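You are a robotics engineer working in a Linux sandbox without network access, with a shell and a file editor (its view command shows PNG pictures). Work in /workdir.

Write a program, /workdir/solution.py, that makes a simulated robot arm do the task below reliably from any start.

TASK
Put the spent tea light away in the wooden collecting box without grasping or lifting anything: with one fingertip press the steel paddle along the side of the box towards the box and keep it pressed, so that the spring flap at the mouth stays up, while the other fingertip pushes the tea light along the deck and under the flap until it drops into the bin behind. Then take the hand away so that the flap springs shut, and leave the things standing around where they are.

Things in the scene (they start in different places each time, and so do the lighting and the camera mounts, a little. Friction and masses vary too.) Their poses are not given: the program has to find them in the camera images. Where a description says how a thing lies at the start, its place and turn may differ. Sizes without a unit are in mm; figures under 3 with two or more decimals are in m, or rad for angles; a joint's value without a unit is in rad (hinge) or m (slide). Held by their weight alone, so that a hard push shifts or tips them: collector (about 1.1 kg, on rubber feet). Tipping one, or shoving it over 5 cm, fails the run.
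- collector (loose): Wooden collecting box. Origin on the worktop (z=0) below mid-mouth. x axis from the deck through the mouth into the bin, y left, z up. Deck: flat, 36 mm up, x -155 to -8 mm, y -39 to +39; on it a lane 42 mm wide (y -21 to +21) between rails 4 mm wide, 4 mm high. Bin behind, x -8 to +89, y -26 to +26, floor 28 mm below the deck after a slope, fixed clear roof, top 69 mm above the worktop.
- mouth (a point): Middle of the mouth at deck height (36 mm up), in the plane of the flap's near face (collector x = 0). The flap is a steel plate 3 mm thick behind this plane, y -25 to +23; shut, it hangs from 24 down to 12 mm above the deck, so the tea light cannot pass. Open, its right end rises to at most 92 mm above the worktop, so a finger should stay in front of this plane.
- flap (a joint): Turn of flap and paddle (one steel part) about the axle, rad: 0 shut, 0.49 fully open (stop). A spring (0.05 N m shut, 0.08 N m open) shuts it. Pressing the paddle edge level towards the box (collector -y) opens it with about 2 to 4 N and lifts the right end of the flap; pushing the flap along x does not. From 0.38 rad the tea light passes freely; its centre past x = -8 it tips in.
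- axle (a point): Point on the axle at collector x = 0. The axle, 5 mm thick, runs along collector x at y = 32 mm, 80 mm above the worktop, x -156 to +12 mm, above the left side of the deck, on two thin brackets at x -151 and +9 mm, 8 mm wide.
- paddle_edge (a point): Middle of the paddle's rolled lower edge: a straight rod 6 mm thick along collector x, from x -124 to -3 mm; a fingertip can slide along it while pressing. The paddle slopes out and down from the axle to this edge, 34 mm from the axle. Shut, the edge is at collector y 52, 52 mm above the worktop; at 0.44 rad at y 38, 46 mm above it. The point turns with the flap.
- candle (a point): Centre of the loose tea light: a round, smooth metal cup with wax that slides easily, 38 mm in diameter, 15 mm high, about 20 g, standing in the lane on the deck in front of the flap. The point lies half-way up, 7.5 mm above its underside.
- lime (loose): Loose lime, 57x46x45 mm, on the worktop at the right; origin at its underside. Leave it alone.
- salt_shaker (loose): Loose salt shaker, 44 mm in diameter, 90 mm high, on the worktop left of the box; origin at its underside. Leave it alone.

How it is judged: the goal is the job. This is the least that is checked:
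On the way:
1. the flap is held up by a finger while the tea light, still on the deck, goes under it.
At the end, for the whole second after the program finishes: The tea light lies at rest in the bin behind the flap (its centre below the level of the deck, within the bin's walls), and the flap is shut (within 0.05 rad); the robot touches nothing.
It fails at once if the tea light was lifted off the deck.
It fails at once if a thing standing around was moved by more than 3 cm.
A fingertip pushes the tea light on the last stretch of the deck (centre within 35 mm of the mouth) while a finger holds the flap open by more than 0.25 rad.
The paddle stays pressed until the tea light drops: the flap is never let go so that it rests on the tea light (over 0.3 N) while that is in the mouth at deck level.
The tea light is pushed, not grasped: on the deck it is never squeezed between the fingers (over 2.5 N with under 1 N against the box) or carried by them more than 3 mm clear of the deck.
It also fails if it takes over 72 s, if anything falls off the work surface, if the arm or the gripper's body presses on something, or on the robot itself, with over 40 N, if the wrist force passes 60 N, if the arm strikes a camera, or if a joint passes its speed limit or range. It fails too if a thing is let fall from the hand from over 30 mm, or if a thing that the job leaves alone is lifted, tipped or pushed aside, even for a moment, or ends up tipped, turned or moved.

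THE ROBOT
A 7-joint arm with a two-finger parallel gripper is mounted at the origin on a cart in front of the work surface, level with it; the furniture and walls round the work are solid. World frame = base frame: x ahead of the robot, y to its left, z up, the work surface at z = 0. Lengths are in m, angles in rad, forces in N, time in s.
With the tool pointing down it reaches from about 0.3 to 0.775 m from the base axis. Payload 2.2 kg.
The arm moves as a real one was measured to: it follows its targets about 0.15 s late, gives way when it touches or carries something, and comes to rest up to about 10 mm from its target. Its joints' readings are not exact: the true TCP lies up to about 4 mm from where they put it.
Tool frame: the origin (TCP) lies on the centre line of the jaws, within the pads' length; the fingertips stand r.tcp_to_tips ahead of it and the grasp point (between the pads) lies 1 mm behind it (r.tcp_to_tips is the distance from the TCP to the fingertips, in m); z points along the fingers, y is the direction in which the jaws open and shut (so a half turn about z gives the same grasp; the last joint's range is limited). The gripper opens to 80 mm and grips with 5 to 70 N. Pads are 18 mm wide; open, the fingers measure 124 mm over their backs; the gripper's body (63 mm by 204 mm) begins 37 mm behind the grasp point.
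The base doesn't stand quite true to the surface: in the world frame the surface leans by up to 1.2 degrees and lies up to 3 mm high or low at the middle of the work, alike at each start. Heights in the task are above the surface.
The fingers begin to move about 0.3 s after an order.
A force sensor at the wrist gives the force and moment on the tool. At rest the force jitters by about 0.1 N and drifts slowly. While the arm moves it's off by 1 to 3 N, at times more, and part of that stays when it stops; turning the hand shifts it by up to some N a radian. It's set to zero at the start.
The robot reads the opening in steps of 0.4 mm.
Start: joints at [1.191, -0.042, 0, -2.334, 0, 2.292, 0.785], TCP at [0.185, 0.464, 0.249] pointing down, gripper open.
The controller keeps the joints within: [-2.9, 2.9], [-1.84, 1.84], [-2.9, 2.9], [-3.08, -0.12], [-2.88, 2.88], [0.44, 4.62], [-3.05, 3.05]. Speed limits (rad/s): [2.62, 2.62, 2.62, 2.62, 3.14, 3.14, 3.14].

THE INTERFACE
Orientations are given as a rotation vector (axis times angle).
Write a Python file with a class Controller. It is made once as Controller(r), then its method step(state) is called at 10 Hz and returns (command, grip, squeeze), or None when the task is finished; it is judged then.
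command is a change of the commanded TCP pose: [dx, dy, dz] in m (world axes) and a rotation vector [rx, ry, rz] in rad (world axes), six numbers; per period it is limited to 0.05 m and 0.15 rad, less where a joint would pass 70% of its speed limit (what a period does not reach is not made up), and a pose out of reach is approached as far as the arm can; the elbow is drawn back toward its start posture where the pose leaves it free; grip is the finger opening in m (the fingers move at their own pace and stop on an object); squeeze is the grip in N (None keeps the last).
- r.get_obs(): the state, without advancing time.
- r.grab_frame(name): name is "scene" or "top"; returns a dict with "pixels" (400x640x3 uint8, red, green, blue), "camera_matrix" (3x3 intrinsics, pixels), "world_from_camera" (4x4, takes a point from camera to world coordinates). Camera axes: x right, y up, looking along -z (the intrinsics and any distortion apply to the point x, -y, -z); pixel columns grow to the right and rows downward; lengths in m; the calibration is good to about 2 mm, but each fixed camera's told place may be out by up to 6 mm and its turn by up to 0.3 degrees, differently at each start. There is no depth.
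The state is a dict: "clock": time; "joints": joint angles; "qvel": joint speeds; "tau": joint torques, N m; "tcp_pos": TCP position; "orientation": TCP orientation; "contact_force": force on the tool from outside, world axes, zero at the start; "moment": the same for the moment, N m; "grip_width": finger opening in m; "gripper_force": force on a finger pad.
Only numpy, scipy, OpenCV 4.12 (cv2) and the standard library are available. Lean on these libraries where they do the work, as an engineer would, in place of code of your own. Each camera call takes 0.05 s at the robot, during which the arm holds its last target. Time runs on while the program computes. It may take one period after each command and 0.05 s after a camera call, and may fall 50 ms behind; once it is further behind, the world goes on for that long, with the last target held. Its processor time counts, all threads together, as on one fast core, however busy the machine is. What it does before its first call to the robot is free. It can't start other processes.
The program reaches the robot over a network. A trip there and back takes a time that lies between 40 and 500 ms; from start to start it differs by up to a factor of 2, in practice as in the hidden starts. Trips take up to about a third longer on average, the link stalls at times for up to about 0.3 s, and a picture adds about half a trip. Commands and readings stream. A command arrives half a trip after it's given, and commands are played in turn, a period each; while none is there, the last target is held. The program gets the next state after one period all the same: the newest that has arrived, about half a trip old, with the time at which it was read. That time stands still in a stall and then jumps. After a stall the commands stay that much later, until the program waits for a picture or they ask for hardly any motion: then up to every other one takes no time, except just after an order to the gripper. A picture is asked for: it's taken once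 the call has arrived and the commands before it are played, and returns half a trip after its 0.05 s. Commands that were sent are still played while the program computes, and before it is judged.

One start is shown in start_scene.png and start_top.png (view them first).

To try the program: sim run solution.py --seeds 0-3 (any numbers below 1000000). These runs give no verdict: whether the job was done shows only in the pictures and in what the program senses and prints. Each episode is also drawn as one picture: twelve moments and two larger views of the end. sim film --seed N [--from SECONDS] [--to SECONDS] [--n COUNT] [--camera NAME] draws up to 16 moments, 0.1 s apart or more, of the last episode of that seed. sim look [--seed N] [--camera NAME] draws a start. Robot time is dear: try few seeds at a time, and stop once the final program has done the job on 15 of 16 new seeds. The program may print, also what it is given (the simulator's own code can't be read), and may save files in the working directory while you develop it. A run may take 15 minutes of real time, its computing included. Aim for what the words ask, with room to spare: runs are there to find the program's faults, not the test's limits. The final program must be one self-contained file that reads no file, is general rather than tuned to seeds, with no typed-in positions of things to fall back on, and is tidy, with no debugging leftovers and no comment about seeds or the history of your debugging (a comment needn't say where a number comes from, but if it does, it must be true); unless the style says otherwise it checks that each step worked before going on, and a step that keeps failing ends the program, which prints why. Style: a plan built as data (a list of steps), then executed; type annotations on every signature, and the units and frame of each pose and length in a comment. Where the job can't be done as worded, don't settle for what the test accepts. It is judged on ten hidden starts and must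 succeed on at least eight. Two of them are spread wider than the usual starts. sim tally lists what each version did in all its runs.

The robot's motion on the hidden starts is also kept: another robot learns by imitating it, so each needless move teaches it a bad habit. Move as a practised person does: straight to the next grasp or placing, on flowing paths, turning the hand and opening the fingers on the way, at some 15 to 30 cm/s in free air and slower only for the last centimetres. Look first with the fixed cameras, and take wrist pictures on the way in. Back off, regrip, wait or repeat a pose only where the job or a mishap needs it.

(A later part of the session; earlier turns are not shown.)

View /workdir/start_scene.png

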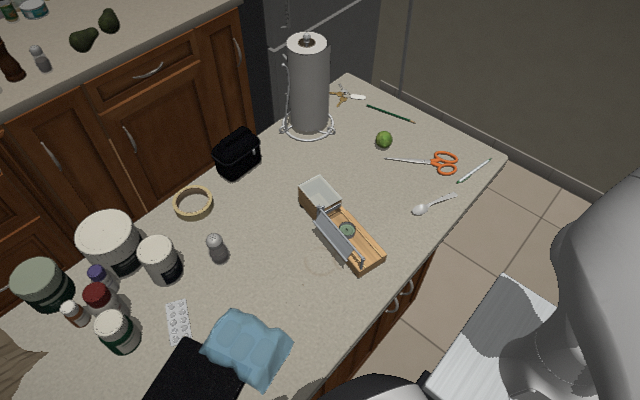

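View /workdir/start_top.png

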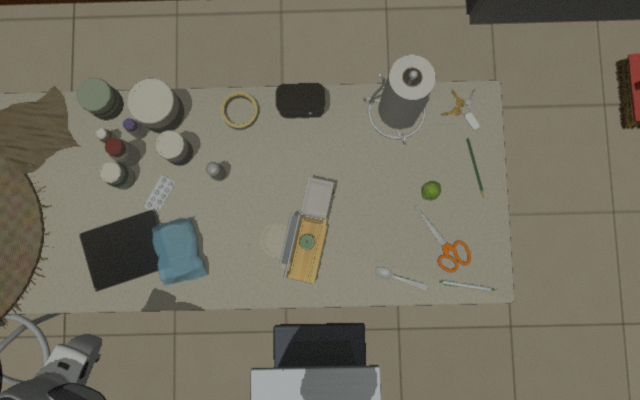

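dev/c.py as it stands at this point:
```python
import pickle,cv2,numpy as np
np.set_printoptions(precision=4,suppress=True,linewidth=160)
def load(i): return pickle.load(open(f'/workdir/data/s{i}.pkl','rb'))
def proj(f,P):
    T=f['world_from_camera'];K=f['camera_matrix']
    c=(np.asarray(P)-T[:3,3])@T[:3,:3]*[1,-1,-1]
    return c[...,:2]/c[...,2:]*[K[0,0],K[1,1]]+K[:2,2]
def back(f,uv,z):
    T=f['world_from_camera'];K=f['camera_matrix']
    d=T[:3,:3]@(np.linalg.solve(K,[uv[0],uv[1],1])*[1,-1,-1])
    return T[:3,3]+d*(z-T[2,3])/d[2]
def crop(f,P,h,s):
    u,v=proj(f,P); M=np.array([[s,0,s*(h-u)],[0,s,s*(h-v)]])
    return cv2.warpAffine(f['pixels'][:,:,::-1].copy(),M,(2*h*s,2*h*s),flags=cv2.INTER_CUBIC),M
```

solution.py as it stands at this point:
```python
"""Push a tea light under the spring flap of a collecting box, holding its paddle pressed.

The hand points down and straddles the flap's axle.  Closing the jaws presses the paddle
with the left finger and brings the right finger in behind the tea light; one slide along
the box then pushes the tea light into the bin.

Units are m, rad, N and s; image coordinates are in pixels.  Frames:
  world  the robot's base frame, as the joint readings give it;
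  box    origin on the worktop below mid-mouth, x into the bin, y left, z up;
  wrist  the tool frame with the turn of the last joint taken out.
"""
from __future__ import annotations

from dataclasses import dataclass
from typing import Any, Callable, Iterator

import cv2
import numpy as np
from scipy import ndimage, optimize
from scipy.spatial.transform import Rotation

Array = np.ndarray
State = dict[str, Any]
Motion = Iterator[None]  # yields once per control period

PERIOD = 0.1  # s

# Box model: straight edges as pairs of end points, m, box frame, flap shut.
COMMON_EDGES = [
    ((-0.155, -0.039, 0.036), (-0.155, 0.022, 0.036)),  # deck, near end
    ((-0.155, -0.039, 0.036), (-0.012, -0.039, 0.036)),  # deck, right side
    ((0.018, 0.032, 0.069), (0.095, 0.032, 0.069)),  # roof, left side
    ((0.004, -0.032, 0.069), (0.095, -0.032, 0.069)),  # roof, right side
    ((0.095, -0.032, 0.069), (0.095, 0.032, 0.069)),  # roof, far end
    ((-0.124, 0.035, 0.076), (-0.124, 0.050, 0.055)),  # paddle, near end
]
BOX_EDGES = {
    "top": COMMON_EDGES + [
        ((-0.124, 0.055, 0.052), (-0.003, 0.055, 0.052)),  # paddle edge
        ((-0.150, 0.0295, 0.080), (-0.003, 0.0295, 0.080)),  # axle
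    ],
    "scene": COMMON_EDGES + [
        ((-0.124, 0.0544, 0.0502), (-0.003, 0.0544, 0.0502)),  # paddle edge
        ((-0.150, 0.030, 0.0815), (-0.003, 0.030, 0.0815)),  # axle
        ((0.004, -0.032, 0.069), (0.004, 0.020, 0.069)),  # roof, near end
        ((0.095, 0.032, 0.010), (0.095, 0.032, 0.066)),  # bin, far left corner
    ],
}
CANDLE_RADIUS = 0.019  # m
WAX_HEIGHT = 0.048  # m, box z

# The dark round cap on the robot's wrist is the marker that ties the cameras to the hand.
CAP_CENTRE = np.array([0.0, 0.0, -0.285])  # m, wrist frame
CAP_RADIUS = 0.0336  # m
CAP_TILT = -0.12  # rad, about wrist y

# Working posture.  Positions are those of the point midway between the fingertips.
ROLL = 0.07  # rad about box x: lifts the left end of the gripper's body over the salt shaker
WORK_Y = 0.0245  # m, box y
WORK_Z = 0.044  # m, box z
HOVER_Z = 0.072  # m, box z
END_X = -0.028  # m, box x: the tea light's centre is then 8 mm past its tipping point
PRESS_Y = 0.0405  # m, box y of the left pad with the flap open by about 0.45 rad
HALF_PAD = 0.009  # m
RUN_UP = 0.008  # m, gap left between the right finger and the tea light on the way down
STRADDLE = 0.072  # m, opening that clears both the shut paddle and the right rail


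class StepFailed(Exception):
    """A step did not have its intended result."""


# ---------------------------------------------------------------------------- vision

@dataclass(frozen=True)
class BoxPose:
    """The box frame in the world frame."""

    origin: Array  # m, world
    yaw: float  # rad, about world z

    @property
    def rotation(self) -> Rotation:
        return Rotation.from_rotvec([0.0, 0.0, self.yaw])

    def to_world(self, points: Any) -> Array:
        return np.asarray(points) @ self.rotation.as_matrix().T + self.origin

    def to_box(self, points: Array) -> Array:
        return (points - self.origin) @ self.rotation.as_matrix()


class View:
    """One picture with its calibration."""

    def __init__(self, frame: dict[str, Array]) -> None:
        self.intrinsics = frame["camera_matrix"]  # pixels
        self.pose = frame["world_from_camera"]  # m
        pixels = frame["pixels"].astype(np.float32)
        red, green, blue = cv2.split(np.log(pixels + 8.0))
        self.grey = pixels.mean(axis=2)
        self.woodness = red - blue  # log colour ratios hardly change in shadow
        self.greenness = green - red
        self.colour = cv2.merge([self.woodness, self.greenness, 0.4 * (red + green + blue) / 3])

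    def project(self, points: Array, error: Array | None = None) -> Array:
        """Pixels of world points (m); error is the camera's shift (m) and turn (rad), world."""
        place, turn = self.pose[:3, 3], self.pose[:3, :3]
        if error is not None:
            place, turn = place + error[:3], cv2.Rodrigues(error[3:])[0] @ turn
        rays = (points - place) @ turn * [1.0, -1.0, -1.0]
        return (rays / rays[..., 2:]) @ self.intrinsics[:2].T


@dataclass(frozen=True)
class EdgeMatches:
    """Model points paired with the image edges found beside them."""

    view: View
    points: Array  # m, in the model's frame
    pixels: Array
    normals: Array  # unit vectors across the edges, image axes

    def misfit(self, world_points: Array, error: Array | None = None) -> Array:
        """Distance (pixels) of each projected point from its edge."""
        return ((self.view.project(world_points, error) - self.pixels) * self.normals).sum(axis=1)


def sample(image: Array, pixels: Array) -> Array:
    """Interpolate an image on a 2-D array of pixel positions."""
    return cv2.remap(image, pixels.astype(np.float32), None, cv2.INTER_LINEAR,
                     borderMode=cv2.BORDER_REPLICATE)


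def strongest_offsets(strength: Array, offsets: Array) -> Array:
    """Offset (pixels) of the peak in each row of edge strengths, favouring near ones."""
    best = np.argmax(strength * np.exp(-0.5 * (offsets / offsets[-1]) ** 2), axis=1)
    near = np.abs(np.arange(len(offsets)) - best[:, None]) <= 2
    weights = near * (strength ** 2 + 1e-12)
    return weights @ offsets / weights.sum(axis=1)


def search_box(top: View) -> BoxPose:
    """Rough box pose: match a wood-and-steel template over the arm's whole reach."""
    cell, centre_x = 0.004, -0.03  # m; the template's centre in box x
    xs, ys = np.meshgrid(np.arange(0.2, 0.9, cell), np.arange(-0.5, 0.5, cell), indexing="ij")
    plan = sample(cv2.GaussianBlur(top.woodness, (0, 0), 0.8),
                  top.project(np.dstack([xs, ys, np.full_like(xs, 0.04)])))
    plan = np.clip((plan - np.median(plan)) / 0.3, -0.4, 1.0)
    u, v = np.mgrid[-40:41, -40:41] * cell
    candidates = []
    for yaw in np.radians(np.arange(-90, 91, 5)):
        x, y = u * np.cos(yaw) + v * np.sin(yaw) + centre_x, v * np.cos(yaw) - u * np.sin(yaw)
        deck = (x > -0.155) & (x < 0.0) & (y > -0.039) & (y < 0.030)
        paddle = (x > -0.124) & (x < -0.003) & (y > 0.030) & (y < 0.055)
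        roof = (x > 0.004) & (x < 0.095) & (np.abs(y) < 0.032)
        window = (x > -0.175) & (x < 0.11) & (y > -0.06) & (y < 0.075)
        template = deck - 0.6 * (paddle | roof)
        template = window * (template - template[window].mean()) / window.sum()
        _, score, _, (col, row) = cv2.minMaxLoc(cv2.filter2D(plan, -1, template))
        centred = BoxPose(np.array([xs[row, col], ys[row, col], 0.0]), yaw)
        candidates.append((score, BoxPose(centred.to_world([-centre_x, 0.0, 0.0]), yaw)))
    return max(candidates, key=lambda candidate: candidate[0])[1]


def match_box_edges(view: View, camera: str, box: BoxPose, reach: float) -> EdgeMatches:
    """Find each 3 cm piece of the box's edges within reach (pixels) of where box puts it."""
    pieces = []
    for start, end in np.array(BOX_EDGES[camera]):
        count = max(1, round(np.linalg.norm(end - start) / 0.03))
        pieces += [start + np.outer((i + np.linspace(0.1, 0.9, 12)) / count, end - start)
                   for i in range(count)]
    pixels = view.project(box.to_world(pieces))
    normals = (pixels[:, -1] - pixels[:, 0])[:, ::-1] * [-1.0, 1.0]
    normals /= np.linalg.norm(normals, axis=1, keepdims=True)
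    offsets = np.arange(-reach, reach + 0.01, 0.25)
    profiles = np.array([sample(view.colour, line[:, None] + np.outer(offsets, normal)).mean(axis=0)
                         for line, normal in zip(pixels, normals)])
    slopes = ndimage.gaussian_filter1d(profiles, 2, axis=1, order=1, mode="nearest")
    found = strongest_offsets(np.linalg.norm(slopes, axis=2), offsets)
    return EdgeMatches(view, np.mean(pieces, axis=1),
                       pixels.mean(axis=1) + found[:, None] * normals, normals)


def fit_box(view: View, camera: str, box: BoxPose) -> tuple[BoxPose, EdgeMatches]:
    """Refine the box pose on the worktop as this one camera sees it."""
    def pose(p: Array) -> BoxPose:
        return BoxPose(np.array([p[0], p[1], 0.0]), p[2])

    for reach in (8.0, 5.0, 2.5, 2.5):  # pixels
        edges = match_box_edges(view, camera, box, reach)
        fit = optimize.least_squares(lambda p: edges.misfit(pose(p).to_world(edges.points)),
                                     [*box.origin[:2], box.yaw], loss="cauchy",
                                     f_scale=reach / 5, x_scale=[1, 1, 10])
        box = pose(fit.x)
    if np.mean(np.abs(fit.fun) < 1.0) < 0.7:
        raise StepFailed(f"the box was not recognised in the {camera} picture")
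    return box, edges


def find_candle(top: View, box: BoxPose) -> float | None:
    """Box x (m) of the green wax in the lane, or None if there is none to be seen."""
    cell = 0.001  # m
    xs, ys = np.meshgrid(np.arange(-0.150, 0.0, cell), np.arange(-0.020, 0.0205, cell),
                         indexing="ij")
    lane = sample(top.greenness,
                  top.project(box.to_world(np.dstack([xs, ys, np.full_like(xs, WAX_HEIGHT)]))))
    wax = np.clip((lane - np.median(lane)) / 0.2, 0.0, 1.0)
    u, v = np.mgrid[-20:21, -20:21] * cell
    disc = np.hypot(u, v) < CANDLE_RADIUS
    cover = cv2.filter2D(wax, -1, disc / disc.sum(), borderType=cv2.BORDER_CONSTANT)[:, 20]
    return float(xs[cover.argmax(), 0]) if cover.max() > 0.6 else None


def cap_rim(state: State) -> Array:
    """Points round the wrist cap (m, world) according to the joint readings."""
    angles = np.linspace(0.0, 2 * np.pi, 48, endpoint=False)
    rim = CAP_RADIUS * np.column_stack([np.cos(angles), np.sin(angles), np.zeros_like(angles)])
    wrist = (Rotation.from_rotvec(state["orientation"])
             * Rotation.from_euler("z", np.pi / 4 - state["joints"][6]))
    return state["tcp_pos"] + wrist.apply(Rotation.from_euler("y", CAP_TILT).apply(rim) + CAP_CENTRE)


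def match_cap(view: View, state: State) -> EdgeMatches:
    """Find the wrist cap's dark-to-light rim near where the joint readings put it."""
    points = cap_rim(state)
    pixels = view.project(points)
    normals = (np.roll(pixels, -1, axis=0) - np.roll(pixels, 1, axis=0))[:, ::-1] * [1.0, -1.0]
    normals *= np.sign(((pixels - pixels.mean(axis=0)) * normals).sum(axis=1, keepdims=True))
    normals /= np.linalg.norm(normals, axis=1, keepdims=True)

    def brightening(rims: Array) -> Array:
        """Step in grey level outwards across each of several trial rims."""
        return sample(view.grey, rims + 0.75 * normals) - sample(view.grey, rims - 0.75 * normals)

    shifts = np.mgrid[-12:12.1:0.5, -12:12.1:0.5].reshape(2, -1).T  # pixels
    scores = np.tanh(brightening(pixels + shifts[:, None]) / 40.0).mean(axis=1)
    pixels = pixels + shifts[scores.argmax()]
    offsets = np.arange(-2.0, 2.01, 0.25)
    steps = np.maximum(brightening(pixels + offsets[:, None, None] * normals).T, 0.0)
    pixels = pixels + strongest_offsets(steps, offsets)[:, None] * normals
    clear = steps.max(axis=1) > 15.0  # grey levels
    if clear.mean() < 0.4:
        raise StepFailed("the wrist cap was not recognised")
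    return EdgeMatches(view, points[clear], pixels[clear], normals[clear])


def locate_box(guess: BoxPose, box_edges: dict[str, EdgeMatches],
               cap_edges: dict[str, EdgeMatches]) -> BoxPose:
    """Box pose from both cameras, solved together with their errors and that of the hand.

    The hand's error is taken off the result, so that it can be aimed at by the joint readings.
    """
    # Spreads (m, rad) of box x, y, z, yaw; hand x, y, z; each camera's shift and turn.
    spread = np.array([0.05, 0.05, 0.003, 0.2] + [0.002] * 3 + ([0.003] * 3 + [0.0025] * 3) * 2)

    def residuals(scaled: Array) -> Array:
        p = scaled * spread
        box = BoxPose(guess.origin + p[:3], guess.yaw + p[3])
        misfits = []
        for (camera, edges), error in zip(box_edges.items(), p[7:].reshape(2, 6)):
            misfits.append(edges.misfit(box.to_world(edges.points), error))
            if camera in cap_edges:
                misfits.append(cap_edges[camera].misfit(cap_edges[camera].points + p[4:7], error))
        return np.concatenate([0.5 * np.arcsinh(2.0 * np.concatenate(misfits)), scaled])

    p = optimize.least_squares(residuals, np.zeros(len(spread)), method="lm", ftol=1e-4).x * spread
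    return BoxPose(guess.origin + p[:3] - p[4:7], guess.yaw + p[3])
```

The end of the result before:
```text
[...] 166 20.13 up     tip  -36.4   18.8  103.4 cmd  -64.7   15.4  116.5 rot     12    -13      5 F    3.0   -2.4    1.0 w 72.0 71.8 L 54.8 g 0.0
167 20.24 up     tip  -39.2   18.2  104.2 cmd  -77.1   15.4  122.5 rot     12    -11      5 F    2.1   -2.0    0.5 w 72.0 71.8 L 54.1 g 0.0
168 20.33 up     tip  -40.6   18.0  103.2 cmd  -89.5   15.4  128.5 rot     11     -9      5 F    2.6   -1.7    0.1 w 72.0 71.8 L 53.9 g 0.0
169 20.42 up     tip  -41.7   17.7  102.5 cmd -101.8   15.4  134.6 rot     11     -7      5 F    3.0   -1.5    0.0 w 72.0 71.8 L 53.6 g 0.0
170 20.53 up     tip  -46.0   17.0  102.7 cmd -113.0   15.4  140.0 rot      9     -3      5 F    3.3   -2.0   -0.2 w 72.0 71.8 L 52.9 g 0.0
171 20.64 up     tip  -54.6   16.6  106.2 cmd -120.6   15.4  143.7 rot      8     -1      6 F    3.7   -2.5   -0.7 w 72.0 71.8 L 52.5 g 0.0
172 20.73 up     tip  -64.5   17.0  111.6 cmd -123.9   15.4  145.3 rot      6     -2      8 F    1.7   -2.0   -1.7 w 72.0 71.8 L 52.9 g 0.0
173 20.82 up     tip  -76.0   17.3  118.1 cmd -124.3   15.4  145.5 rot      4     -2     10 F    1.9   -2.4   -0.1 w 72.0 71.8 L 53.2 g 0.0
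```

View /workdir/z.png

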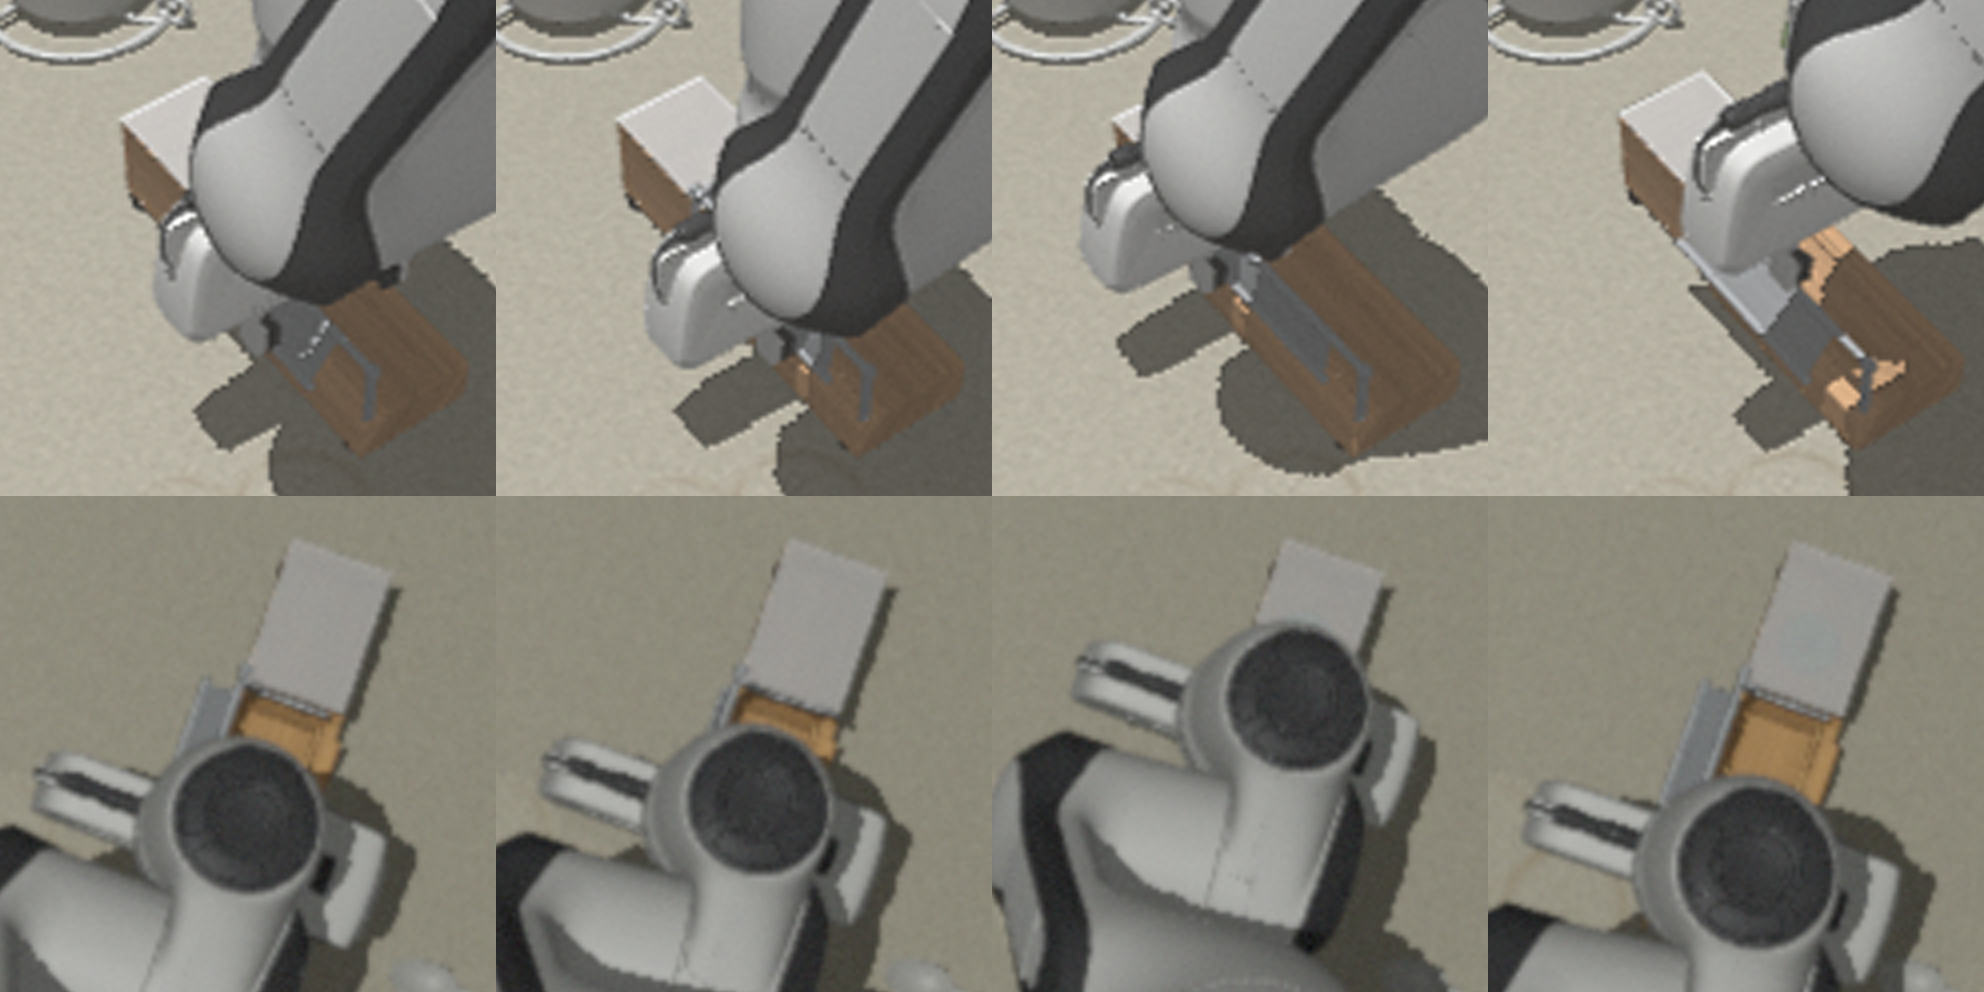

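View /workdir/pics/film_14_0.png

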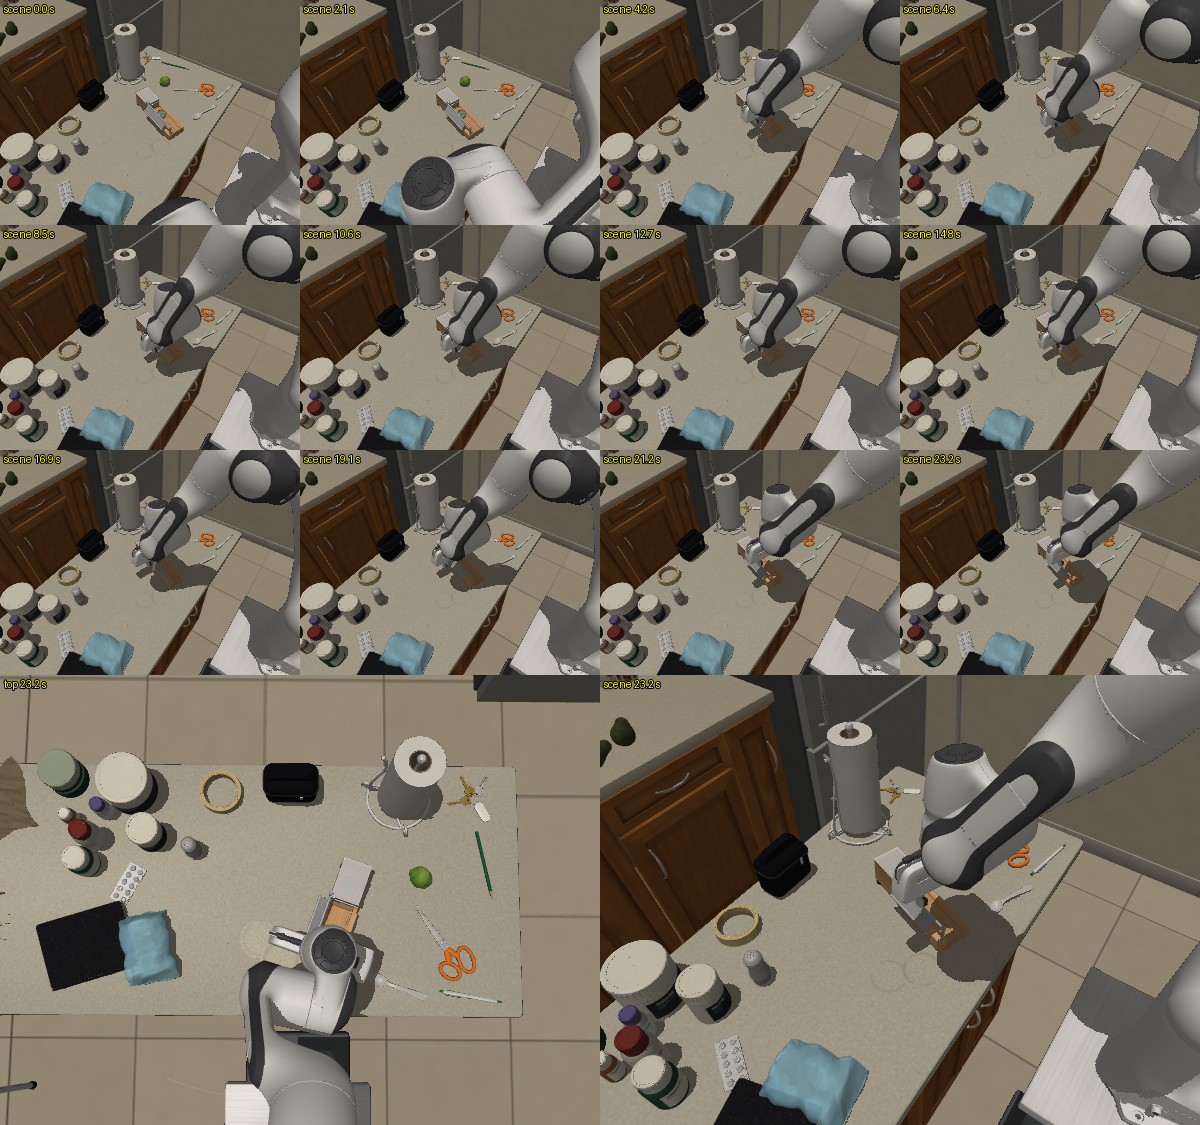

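```bash
cd /workdir/dev; python3 -c "
from c import *
import sys; sys.path.insert(0,'..')
import solution as S
D=pickle.load(open('../data/r403467.pkl','rb'))
for d in D['pics']: print([(round(d[n+'_st']['clock'],2),d[n+'_st']['tcp_pos'],np.abs(d[n+'_st']['qvel']).max().round(3)) for n in('top','scene')])
b=D['log'][-1]['box'];B=S.BoxPose(b[:3],b[3])
for d in (D['pics'][0],D['pics'][-1]):
  V=S.View(d['top']);xs,ys=np.meshgrid(np.arange(0,.095,.005),np.arange(-.012,.013,.003),indexing='ij')
  print((S.sample(V.greenness,V.project(B.to_world(np.dstack([xs,ys,xs*0+.022])))).mean(1)*1e3).round())
T=pickle.load(open('../data/t1_598.pkl','rb'))
for i,(st,p,R,w) in enumerate(T['log']):
  if i>28 and i%5==0: print(i,((st['tcp_pos']-p)*1e3).round(1),st['tau'].round(2),st['joints'])
"
```

```text
[(0.27, array([0.185 , 0.4632, 0.2483]), np.float64(0.003)), (0.76, array([0.1849, 0.4632, 0.2483]), np.float64(0.002))]
[(4.53, array([ 0.4596, -0.0357,  0.0794]), np.float64(0.095)), (4.97, array([ 0.46  , -0.0354,  0.0794]), np.float64(0.004))]
[(13.31, array([ 0.4702, -0.0393,  0.0455]), np.float64(0.008)), (13.73, array([ 0.4702, -0.0393,  0.0455]), np.float64(0.002))]
[(17.59, array([ 0.5282, -0.0603,  0.0476]), np.float64(0.003)), (18.03, array([ 0.5281, -0.0603,  0.0476]), np.float64(0.002))]
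[(21.4, array([ 0.4367, -0.0395,  0.147 ]), np.float64(0.004)), (21.82, array([ 0.4366, -0.0395,  0.1469]), np.float64(0.002))]
[-231.  -47.  -28.  -15.  -15.  -19.  -17.  -14.  -13.  -15.  -12.  -11.  -11.  -12.  -14.  -13.  -17.  -15.  -11.]
[-233. -100.  -25.  -15.  -18.  -17.    4.   21.   27.   23.   27.   29.   22.    8.  -12.  -14.  -16.  -14.  -13.]
30 [-9.  -1.3 19.2] [ -0.65 -29.85  -0.26  19.03   1.26   3.35   0.39] [ 0.5769  0.1891 -0.3094 -2.386   0.0855  2.5481  0.6841]
35 [-6.3 -2.   2.3] [ -0.77 -31.13  -0.41  18.64   0.96   3.38   0.35] [ 0.5274  0.2333 -0.2608 -2.3786  0.0973  2.5852  0.754 ]
40 [-5.8 -0.9  3.2] [ -0.73 -31.43  -0.1   18.5    0.14   3.36   0.37] [ 0.4854  0.2334 -0.2197 -2.3765  0.0973  2.5862  0.7624]
45 [-5.8  0.3 29.7] [ -0.82 -30.04   0.21  17.31  -0.52   3.32   0.37] [ 0.4399  0.2353 -0.1748 -2.3754  0.0973  2.5893  0.7671]
50 [-7.2 -0.9 15.3] [ -0.75 -32.68   0.18  17.47  -0.23   3.36   0.34] [ 0.4054  0.3062 -0.1377 -2.3754  0.0973  2.6581  0.7671]
55 [-6.  -0.5  2.6] [ -0.71 -33.18   0.37  16.81  -0.63   3.31   0.37] [ 0.3801  0.3399 -0.112  -2.3691  0.0973  2.6894  0.7672]
60 [ -5.8  -0.3 -15.9] [ -0.73 -33.37   0.57  16.91  -0.66   3.35   0.38] [ 0.3569  0.34   -0.0905 -2.3684  0.0842  2.6894  0.7771]
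65 [  3.7   2.1 -59.5] [ -0.74 -38.14   0.58  17.93  -0.64   1.7    0.38] [ 0.3534  0.3175 -0.0885 -2.3585  0.0696  2.6852  0.7882]
70 [ 4.9  3.1 -7.9] [ -0.74 -32.15   0.9   17.98  -0.56   1.68   0.36] [ 0.3453  0.1755 -0.0856 -2.3585  0.0439  2.5498  0.8056]
75 [ 1.2  2.7 -3. ] [ -0.76 -32.62   0.92  18.4   -0.55   1.73   0.37] [ 0.3341  0.162  -0.075  -2.3595  0.0383  2.533   0.8097]
80 [-3.6  2.1 -3. ] [ -0.74 -32.59   0.97  19.57  -0.56   1.91   0.35] [ 0.3239  0.162  -0.0662 -2.3596  0.0362  2.533   0.8105]
85 [-5.8  1.6 -1. ] [ -0.77 -31.49   0.99  19.82  -0.55   1.73   0.31] [ 0.3142  0.162  -0.059  -2.3541  0.0345  2.533   0.8105]
90 [1.7 1.2 1.3] [ -0.68 -30.72   1.06  19.7   -0.54   1.75   0.31] [ 0.306   0.1621 -0.0529 -2.3468  0.033   2.528   0.8105]
95 [5.7 2.  0.9] [ -0.76 -31.     1.04  18.53  -0.55   1.72   0.37] [ 0.303   0.1623 -0.0481 -2.3468  0.0321  2.5246  0.8106]
100 [ 7.6  2.5 -1.4] [ -0.76 -32.21   1.07  18.41  -0.55   1.92   0.37] [ 0.2999  0.1622 -0.0427 -2.3527  0.0303  2.5241  0.8139]
105 [ 9.1  2.8 -4.1] [ -0.75 -33.47   1.09  18.3   -0.55   2.13   0.37] [ 0.2978  0.1623 -0.0382 -2.3596  0.0289  2.5241  0.8175]
110 [ 8.5  1.9 -4.8] [ -0.75 -33.26   1.12  18.23  -0.56   2.29   0.37] [ 0.2964  0.1544 -0.0343 -2.3719  0.0277  2.5241  0.8209]
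115 [ 3.2 -3.  -4.5] [ -0.58 -32.81   1.27  18.33  -0.56   2.46   0.38] [ 0.2958  0.143  -0.0309 -2.3867  0.0267  2.5241  0.8243]
120 [ 1.9 -3.7 -4.3] [ -0.32 -32.73   1.18  18.66  -0.55   2.51   0.37] [ 0.2958  0.1418 -0.0221 -2.3874  0.0253  2.5241  0.8342]
125 [ 0.8  3.2 -4.3] [  0.06 -32.71   1.21  19.12  -0.56   2.57   0.37] [ 0.2958  0.1418 -0.0144 -2.3874  0.0241  2.5241  0.8432]
130 [ 0.5  9.2 -4.3] [ -0.89 -32.72   0.06  18.87  -0.55   2.54   0.25] [ 0.2944  0.1418 -0.0109 -2.3874  0.0234  2.5241  0.8472]
135 [ 1.7  9.8 -4.3] [ -0.78 -32.75  -0.11  18.38  -0.55   2.46   0.04] [ 0.2854  0.1418 -0.0109 -2.3874  0.0222  2.5241  0.8472]
140 [ 2.5 10.5 -4.5] [ -0.77 -32.85  -0.33  18.19  -0.56   2.47  -0.18] [ 0.2768  0.1414 -0.0109 -2.3885  0.0206  2.5241  0.8472]
145 [ 2.3 10.6 -4.4] [ -0.78 -32.69  -0.46  18.16  -0.55   2.5   -0.38] [ 0.2682  0.1381 -0.0113 -2.3926  0.0188  2.5241  0.8471]
150 [ 2.3  5.7 -9.4] [ -0.79 -32.58  -0.47  18.14  -0.54   2.54  -0.37] [ 0.2608  0.1353 -0.0133 -2.3964  0.0187  2.5241  0.839 ]
155 [  3.4   4.9 -10.3] [ -0.71 -32.4   -0.18  18.28  -0.55   2.12  -0.37] [ 0.2588  0.1259 -0.0136 -2.3979  0.0186  2.5241  0.8367]
160 [ 4.4  5.2 -4.7] [ -0.76 -32.25  -0.1   18.43  -0.54   1.71  -0.37] [ 0.2588  0.1158 -0.0135 -2.3993  0.0182  2.5241  0.8367]
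165 [3.3 4.8 2.1] [ -0.78 -31.33   0.01  18.49  -0.54   1.93  -0.37] [ 0.2586  0.1092 -0.0136 -2.4021  0.0179  2.5192  0.8367]
170 [0.6 4.  4.8] [ -0.78 -30.07   0.11  18.36  -0.55   2.3   -0.36] [ 0.2584  0.1092 -0.0136 -2.408   0.0178  2.5192  0.8367]
175 [-2.1  3.2  7.5] [ -0.78 -28.79   0.19  18.26  -0.55   2.68  -0.36] [ 0.2582  0.1092 -0.0136 -2.414   0.0177  2.5192  0.8367]
180 [-4.   2.6  8.4] [ -0.78 -28.93   0.27  18.34  -0.56   3.18  -0.37] [ 0.258   0.1167 -0.0135 -2.4153  0.0176  2.5192  0.8367]
185 [-4.8  2.3  4.6] [ -0.78 -29.07   0.33  18.17  -0.56   3.36  -0.36] [ 0.2579  0.1271 -0.0135 -2.4153  0.0175  2.524   0.8367]
```

```bash
cd /workdir; python3 - <<'E'
s=open('solution.py').read()
s=s.replace("from dataclasses import dataclass\n","from collections import deque\nfrom dataclasses import dataclass\n")
a=s.index("# Working posture.");b=s.index("class StepFailed")
s=s[:a]+'''# Working posture.  "Tips" is the point midway between the two fingertips.
ROLL = 0.07  # rad about box x: lifts the left end of the gripper's body over the salt shaker
WORK_Y = 0.026  # m, box y of the tips
WORK_Z = 0.0445  # m, box z of the tips: above the rails, below the tea light's rim
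HOVER_Z = 0.070  # m, box z of the tips for the picture of the wrist
CLEAR_Z = 0.115  # m, box z of the tips well above the axle
END_X = -0.028  # m, box x of the tips with the tea light 8 mm past its tipping point
PRESSED_Y = 0.040  # m, box y of the left pad with the flap at its stop
HALF_PAD = 0.009  # m
RUN_UP = 0.010  # m, gap left behind the tea light on the way down
STRADDLE = 0.066  # m, opening that clears both the shut paddle and the right rail
PRESS_OPENING = 2 * (PRESSED_Y - WORK_Y)  # m
RELEASE_OPENING = 0.054  # m

# Control.
SQUEEZE = 20.0  # N
PRESS_FORCE = 3.6  # N on the paddle: more than its spring needs, too little to shift the box
ARM_STIFFNESS = 900.0  # N/m
TRIM_GAIN = 0.12  # share of an error made up per period
TRIM_LIMIT = 0.008  # m
LAG_PERIODS = 10  # longest time from a command to the reading that shows it done
FORCE_LIMIT = 15.0  # N at the wrist
PATIENCE = 30  # periods that a step's result may take to show
ATTEMPTS = 3


'''+s[b:]
a=s.index("def find_candle");b=s.index("def cap_rim")
s=s[:a]+'''def find_wax(top: View, box: BoxPose, place: WaxSearch) -> float | None:
    """Box x (m) of the disc of green wax in that place, or None if there is none to be seen."""
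    cell = 0.001  # m
    xs, ys = np.meshgrid(np.arange(*place.x_range, cell), np.arange(-20, 21) * cell, indexing="ij")
    strip = sample(top.greenness,
                   top.project(box.to_world(np.dstack([xs, ys, np.full_like(xs, place.z)]))))
    strip = cv2.GaussianBlur(strip, (0, 0), 2.0)
    wax = np.clip((strip - np.median(strip)) / place.contrast, 0.0, 1.0)
    disc = np.hypot(*np.mgrid[-20:21, -20:21]) * cell < CANDLE_RADIUS
    cover = cv2.filter2D(wax, -1, disc / disc.sum(), borderType=cv2.BORDER_CONSTANT)[:, 20]
    return float(xs[cover.argmax(), 0]) if cover.max() > 0.55 else None


'''+s[b:]
s=s.replace("WAX_HEIGHT = 0.048  # m, box z\n","")
s=s.replace('''def sample(image''','''@dataclass(frozen=True)
class WaxSearch:
    """A strip along the middle of the box in which the tea light may be seen."""

    x_range: tuple[float, float]  # m, box x
    z: float  # m, box z of the wax
    contrast: float  # greenness above the surroundings that counts fully as wax


ON_DECK = WaxSearch((-0.150, 0.0), 0.048, 0.2)
IN_BIN = WaxSearch((0.012, 0.090), 0.022, 0.025)  # seen faintly through the roof


def sample(image''',1)
s+='''

# ---------------------------------------------------------------------------- motion

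def glide(control_points: Array, speed: float, ramp: float) -> Iterator[tuple[float, Array]]:
    """Share done and position (m) for each period along a Bezier curve.

    The curve is run at speed (m/s), with a smooth start and stop of ramp (s) each.
    """
    curve = interpolate.BPoly(control_points[:, None], [0.0, 1.0])(np.linspace(0.0, 1.0, 200))
    lengths = np.r_[0.0, np.cumsum(np.linalg.norm(np.diff(curve, axis=0), axis=1))]
    times = np.arange(0.5, np.ceil((lengths[-1] / speed + ramp) / PERIOD)) * PERIOD
    pace = np.sin(np.pi / 2 * np.minimum(np.minimum(times, times[::-1]) / ramp, 1.0)) ** 2
    for share in np.cumsum(pace) / pace.sum():
        yield share, np.array([np.interp(share * lengths[-1], lengths, axis) for axis in curve.T])


@dataclass(frozen=True)
class Step:
    """One move of the hand and the check of its result."""

    name: str
    path: Callable[[Array], list[Any]]  # start -> Bezier points after it; tips, m, box frame
    speed: float  # m/s
    ramp: float  # s
    opening: float  # m
    check: Callable[[], Motion]  # raises StepFailed
    grip_at: float = 0.0  # share of the path after which the opening is ordered
    trimmed: bool = False  # whether the arm's sag and friction are made up on the way


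class Controller:
    """Surveys the scene, builds the plan and plays it, one period per call of step."""

    def __init__(self, r: Any) -> None:
        self.robot = r
        self.state: State = {}
        self.fresh = False  # whether the state is newer than the one before
        self.box = BoxPose(np.zeros(3), 0.0)  # as the hand must aim at it
        self.top_box = self.box  # as the top camera sees it
        self.box_edges: dict[str, EdgeMatches] = {}
        self.target = np.zeros(3)  # m, box frame: where the tips should be
        self.recent: deque[Array] = deque(maxlen=LAG_PERIODS)  # the latest targets
        self.sag = np.zeros(3)  # m, box axes: command minus reading, measured in free air
        self.trim = np.zeros(3)  # m, box axes: further correction, gathered on the way
        self.lean = 0.0  # m, towards box -y: how far the arm gives way to the paddle
        self.attitude = Rotation.identity()  # tool in world, wanted
        self.opening = STRADDLE  # m
        self.sent_tcp = np.zeros(3)  # m, world: the commanded TCP
        self.sent_attitude = Rotation.identity()  # tool in world, commanded
        self.program = self.run()

    def step(self, state: State) -> tuple[Array, float, float] | None:
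        self.fresh = not self.state or state["clock"] > self.state["clock"]
        self.state = state
        try:
            next(self.program)
        except StopIteration:
            return None
        tips = self.box.to_world(self.target + self.sag + self.trim - [0.0, self.lean, 0.0])
        tcp = tips - self.attitude.apply([0.0, 0.0, self.robot.tcp_to_tips])
        command = np.r_[tcp - self.sent_tcp, (self.attitude * self.sent_attitude.inv()).as_rotvec()]
        self.sent_tcp, self.sent_attitude = tcp, self.attitude
        return command, self.opening, SQUEEZE

    # ------------------------------------------------------------------------ plans

    def work_plan(self, candle_x: float) -> list[Step]:
        """The job, for a tea light at candle_x (m, box frame)."""
        x = candle_x - CANDLE_RADIUS - HALF_PAD - RUN_UP
        return [
            Step("fly to the box",
                 lambda start: [(*(0.25 * start[:2] + 0.75 * np.array([x, WORK_Y])), 0.23),
                                (x, WORK_Y, 0.21), (x, WORK_Y, HOVER_Z)],
                 speed=0.28, ramp=0.7, opening=STRADDLE, check=self.sight_hand),
            Step("go down behind the tea light and press the paddle",
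                 lambda start: [(x, WORK_Y, HOVER_Z - 0.008), (x, WORK_Y, WORK_Z)],
                 speed=0.05, ramp=0.3, opening=PRESS_OPENING, grip_at=0.7, trimmed=True,
                 check=self.confirm_pressed),
            Step("push the tea light under the flap",
                 lambda start: [(END_X, WORK_Y, WORK_Z)],
                 speed=0.05, ramp=0.4, opening=PRESS_OPENING, trimmed=True,
                 check=self.confirm_pushed),
            Step("take the hand away",
                 lambda start: [(END_X - 0.005, WORK_Y, CLEAR_Z), (-0.12, WORK_Y, CLEAR_Z)],
                 speed=0.16, ramp=0.6, opening=RELEASE_OPENING, check=self.confirm_in_bin),
        ]

    def retreat_plan(self, lookout: Array) -> list[Step]:
        """After a mishap: rise clear and go to lookout (m, world), out of the cameras' way."""
        end = self.box.to_box(lookout)
        return [
            Step("rise clear of the box",
                 lambda start: [(start[0], start[1], max(start[2], CLEAR_Z) + 0.03)],
                 speed=0.15, ramp=0.5, opening=RELEASE_OPENING, check=self.confirm_arrived),
            Step("clear the cameras' view",
                 lambda start: [(start[0], start[1], end[2]), end],
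                 speed=0.28, ramp=0.7, opening=STRADDLE, check=self.confirm_arrived),
        ]

    # ------------------------------------------------------------------------ execution

    def run(self) -> Motion:
        self.sent_tcp = self.state["tcp_pos"].copy()
        self.sent_attitude = self.attitude = Rotation.from_rotvec(self.state["orientation"])
        self.target = lookout = self.tips()
        for attempt in range(1, ATTEMPTS + 1):
            doing = "survey"
            try:
                if attempt > 1 and np.linalg.norm(self.box.to_world(self.tips()) - lookout) > 0.05:
                    for step in self.retreat_plan(lookout):
                        doing = step.name
                        yield from self.execute(step)
                doing = "survey"
                candle_x = self.survey()
                for step in [] if candle_x is None else self.work_plan(candle_x):
                    doing = step.name
                    yield from self.execute(step)
                print("Done: the tea light is in the bin.")
                return
            except StepFailed as failure:
                print(f"Attempt {attempt}, '{doing}' failed: {failure}.")
        print("Giving up.")

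    def execute(self, step: Step) -> Motion:
        """Move along the step's path, turning into the working posture, then check the result."""
        upright = self.box.rotation * Rotation.from_euler("x", np.pi + ROLL)
        turn = Slerp([0.0, 1.0], Rotation.concatenate([self.attitude, upright]))
        points = np.array([self.target, *step.path(self.target)])
        for share, self.target in glide(points, step.speed, step.ramp):
            self.attitude = turn(min(1.0, share / 0.8))
            if share >= step.grip_at:
                self.opening = step.opening
            yield from self.tick(step.trimmed)
        yield from step.check()

    def tick(self, trimmed: bool) -> Motion:
        """Spend one period on the present target."""
        self.recent.append(self.target)
        pressing = self.opening == PRESS_OPENING
        wanted_lean = PRESS_FORCE / ARM_STIFFNESS if pressing else 0.0
        self.lean += np.clip(wanted_lean - self.lean, -0.002, 0.0006)
        if not trimmed:
            self.trim *= 0.6
        elif np.linalg.norm(self.state["contact_force"]) > FORCE_LIMIT:
            raise StepFailed("the hand ran into something")
        elif self.fresh:
            self.trim = np.clip(self.trim + TRIM_GAIN * self.error(), -TRIM_LIMIT, TRIM_LIMIT)
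        yield

    def error(self) -> Array:
        """How far (m, box axes) the command should shift.

        The readings lag, so the tips count as on course anywhere among the recent targets.
        With the jaws closed on the paddle, the force on it sets the sideways course.
        """
        tips = self.tips()
        slack = 0.001  # m
        error = np.clip(tips, np.min(self.recent, axis=0) - slack,
                        np.max(self.recent, axis=0) + slack) - tips
        if self.state["grip_width"] < PRESS_OPENING + 0.002:
            by_force = (self.pad_force() - PRESS_FORCE) / ARM_STIFFNESS
            error[1] = np.clip(by_force, WORK_Y - 0.005 - tips[1], max(by_force, 0.0))
        return error

    def wait_for(self, reached: Callable[[], bool], complaint: str, trimmed: bool = True) -> Motion:
        """Hold the target until the readings show the result."""
        for _ in range(PATIENCE):
            if reached():
                return
            yield from self.tick(trimmed)
        raise StepFailed(complaint)

    # ------------------------------------------------------------------------ senses

    def tips(self) -> Array:
        """Measured position of the tips, m, box frame."""
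        ahead = Rotation.from_rotvec(self.state["orientation"]).apply([0, 0, self.robot.tcp_to_tips])
        return self.box.to_box(self.state["tcp_pos"] + ahead)

    def pad_force(self) -> float:
        """Force (N) on one loaded finger; the gripper reports the mean of the two."""
        return 2.0 * self.state["gripper_force"]

    def look(self, camera: str) -> View:
        """Take a picture and bring the state up to its time."""
        frame = self.robot.grab_frame(camera)
        self.state = self.robot.get_obs()
        return View(frame)

    def adopt(self, box: BoxPose) -> None:
        """Change to a new estimate of the box frame without moving the arm."""
        self.sag = box.rotation.inv().apply(self.sent_tcp - self.state["tcp_pos"])
        self.trim, self.lean, self.box = np.zeros(3), 0.0, box
        ahead = self.attitude.apply([0.0, 0.0, self.robot.tcp_to_tips])
        self.target = box.to_box(self.state["tcp_pos"] + ahead)
        self.recent.clear()

    def survey(self) -> float | None:
        """Find the box; return the tea light's box x (m), or None if it is in the bin."""
        top, scene = self.look("top"), self.look("scene")
        self.top_box, top_edges = fit_box(top, "top", search_box(top))
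        self.box_edges = {"top": top_edges, "scene": fit_box(scene, "scene", self.top_box)[1]}
        self.adopt(locate_box(self.top_box, self.box_edges, {}))
        candle_x = find_wax(top, self.top_box, ON_DECK)
        if candle_x is None and find_wax(top, self.top_box, IN_BIN) is None:
            raise StepFailed("the tea light is not to be seen")
        return candle_x

    # ------------------------------------------------------------------------ checks

    def sight_hand(self) -> Motion:
        """See the wrist in both cameras and correct the box's place relative to the hand."""
        yield from self.tick(False)
        cap_edges = {camera: match_cap(self.look(camera), self.state) for camera in self.box_edges}
        hover = self.target
        self.adopt(locate_box(self.top_box, self.box_edges, cap_edges))
        if np.linalg.norm(self.target - hover) > 0.025:
            raise StepFailed("the hand is not over the lane")

    def confirm_pressed(self) -> Motion:
        def pressed() -> bool:
            _, y, z = self.tips()
            pad_y = y + self.state["grip_width"] / 2
            return abs(z - WORK_Z) < 0.004 and pad_y < PRESSED_Y + 0.008 and self.pad_force() > 1.2

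        yield from self.wait_for(pressed, "the fingers are not down with the paddle pressed")

    def confirm_pushed(self) -> Motion:
        yield from self.wait_for(lambda: self.tips()[0] > END_X - 0.003,
                                 "the finger stopped short of the mouth")

    def confirm_arrived(self) -> Motion:
        yield from self.wait_for(lambda: np.linalg.norm(self.tips() - self.target) < 0.025,
                                 "the hand did not arrive", trimmed=False)

    def confirm_in_bin(self) -> Motion:
        yield from self.tick(False)
        if find_wax(self.look("top"), self.top_box, IN_BIN) is None:
            raise StepFailed("the tea light is not to be seen in the bin")
'''
s=s.replace("from scipy import ndimage, optimize","from scipy import interpolate, ndimage, optimize").replace("import Rotation\n","import Rotation, Slerp\n")
open('solution.py','w').write(s)
E
cat > dev/wrap.txt <<'E'

import pickle
Base=Controller
class Controller(Base):
    def __init__(s,r):
        super().__init__(r); s.log=[]; s.pics=[]; s.ph=''; s.info={}
    def look(s,c):
        f=s.robot.grab_frame(c); s.state=s.robot.get_obs()
        if c=='top': s.pics.append({})
        s.pics[-1][c]=f; s.pics[-1][c+'_st']=s.state
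        return View(f)
    def execute(s,step):
        s.ph=step.name
        if TOUCH and step.name.startswith('take'):
            s.ph='touch'; s.opening=.056
            for _,s.target in glide(np.array([s.target,[-.045,.028,.052],[-.06,.028,.046]]),.05,.4): yield from s.tick(False)
            for i in range(6): yield from s.tick(False)
            while s.state['gripper_force']<.7 and s.target[2]>.02:
                s.target=s.target-[0,0,.0007]; yield from s.tick(False)
            s.info['touch']=s.state; print('touch',s.tips())
            s.ph=step.name
        yield from super().execute(step)
    def step(s,st):
        o=super().step(st)
        if o is None:
            n='/workdir/data/r%d.pkl'%(s.pics[0]['top']['world_from_camera'][0,3]*1e6); print(n)
            pickle.dump(dict(log=s.log,pics=s.pics,info=s.info),open(n,'wb'))
            P=[l for l in s.log if l['ph'].startswith('push')]
            if P:
                T=np.array([l['tip'] for l in P])*1e3; g=np.array([l['st']['gripper_force']*2 for l in P]); L=T[:,1]+np.array([l['st']['grip_width'] for l in P])*500; m=T[:,0]>-62
                print('push x %.1f..%.1f z %.1f..%.1f | last stretch pad_y %.1f..%.1f force %.1f..%.1f'%(T[0,0],max(l['tip'][0] for l in s.log[-25:])*1e3,T[4:,2].min(),T[4:,2].max(),L[m].min(),L[m].max(),g[m].min(),g[m].max()))
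        else: s.log.append(dict(st=st,p=s.sent_tcp,R=s.attitude.as_rotvec(),w=s.opening,ph=s.ph,tip=s.tips(),box=np.r_[s.box.origin,s.box.yaw]))
        return o
E
cat > dev/go.sh <<'E'
cd /workdir; (cat solution.py dev/wrap.txt; echo "TOUCH=${2:-False}") > dev/t3.py; sim run dev/t3.py --seeds $1
E
sh dev/go.sh 1-2 True
```

```text
seed 1: ran (13.37 s, 0.14 s of it while the program computed)
  peaks (forces smoothed over 0.04 s; joint_speed as a share of its limit): {'wrist_N': 8.38, 'joint_speed': 0.34}
  printed:
    touch [-0.05446357  0.0288848   0.04233603]
    Done: the tea light is in the bin.
    /workdir/data/r403305.pkl
    push x -113.8..-26.7 z 47.2..49.8 | last stretch pad_y 38.3..39.7 force 5.9..7.6
seed 2: ran (14.34 s, 0.13 s of it while the program computed)
  peaks (forces smoothed over 0.04 s; joint_speed as a share of its limit): {'wrist_N': 7.07, 'joint_speed': 0.28}
  printed:
    touch [-0.05600675  0.03019597  0.04068452]
    Done: the tea light is in the bin.
    /workdir/data/r389182.pkl
    push x -103.4..-43.9 z 45.5..50.5 | last stretch pad_y 38.6..40.3 force 2.5..6.2
seed 1 drawn, picture: /workdir/pics/film_16_1.png
seed 2 drawn, picture: /workdir/pics/film_16_2.png
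2 run
```

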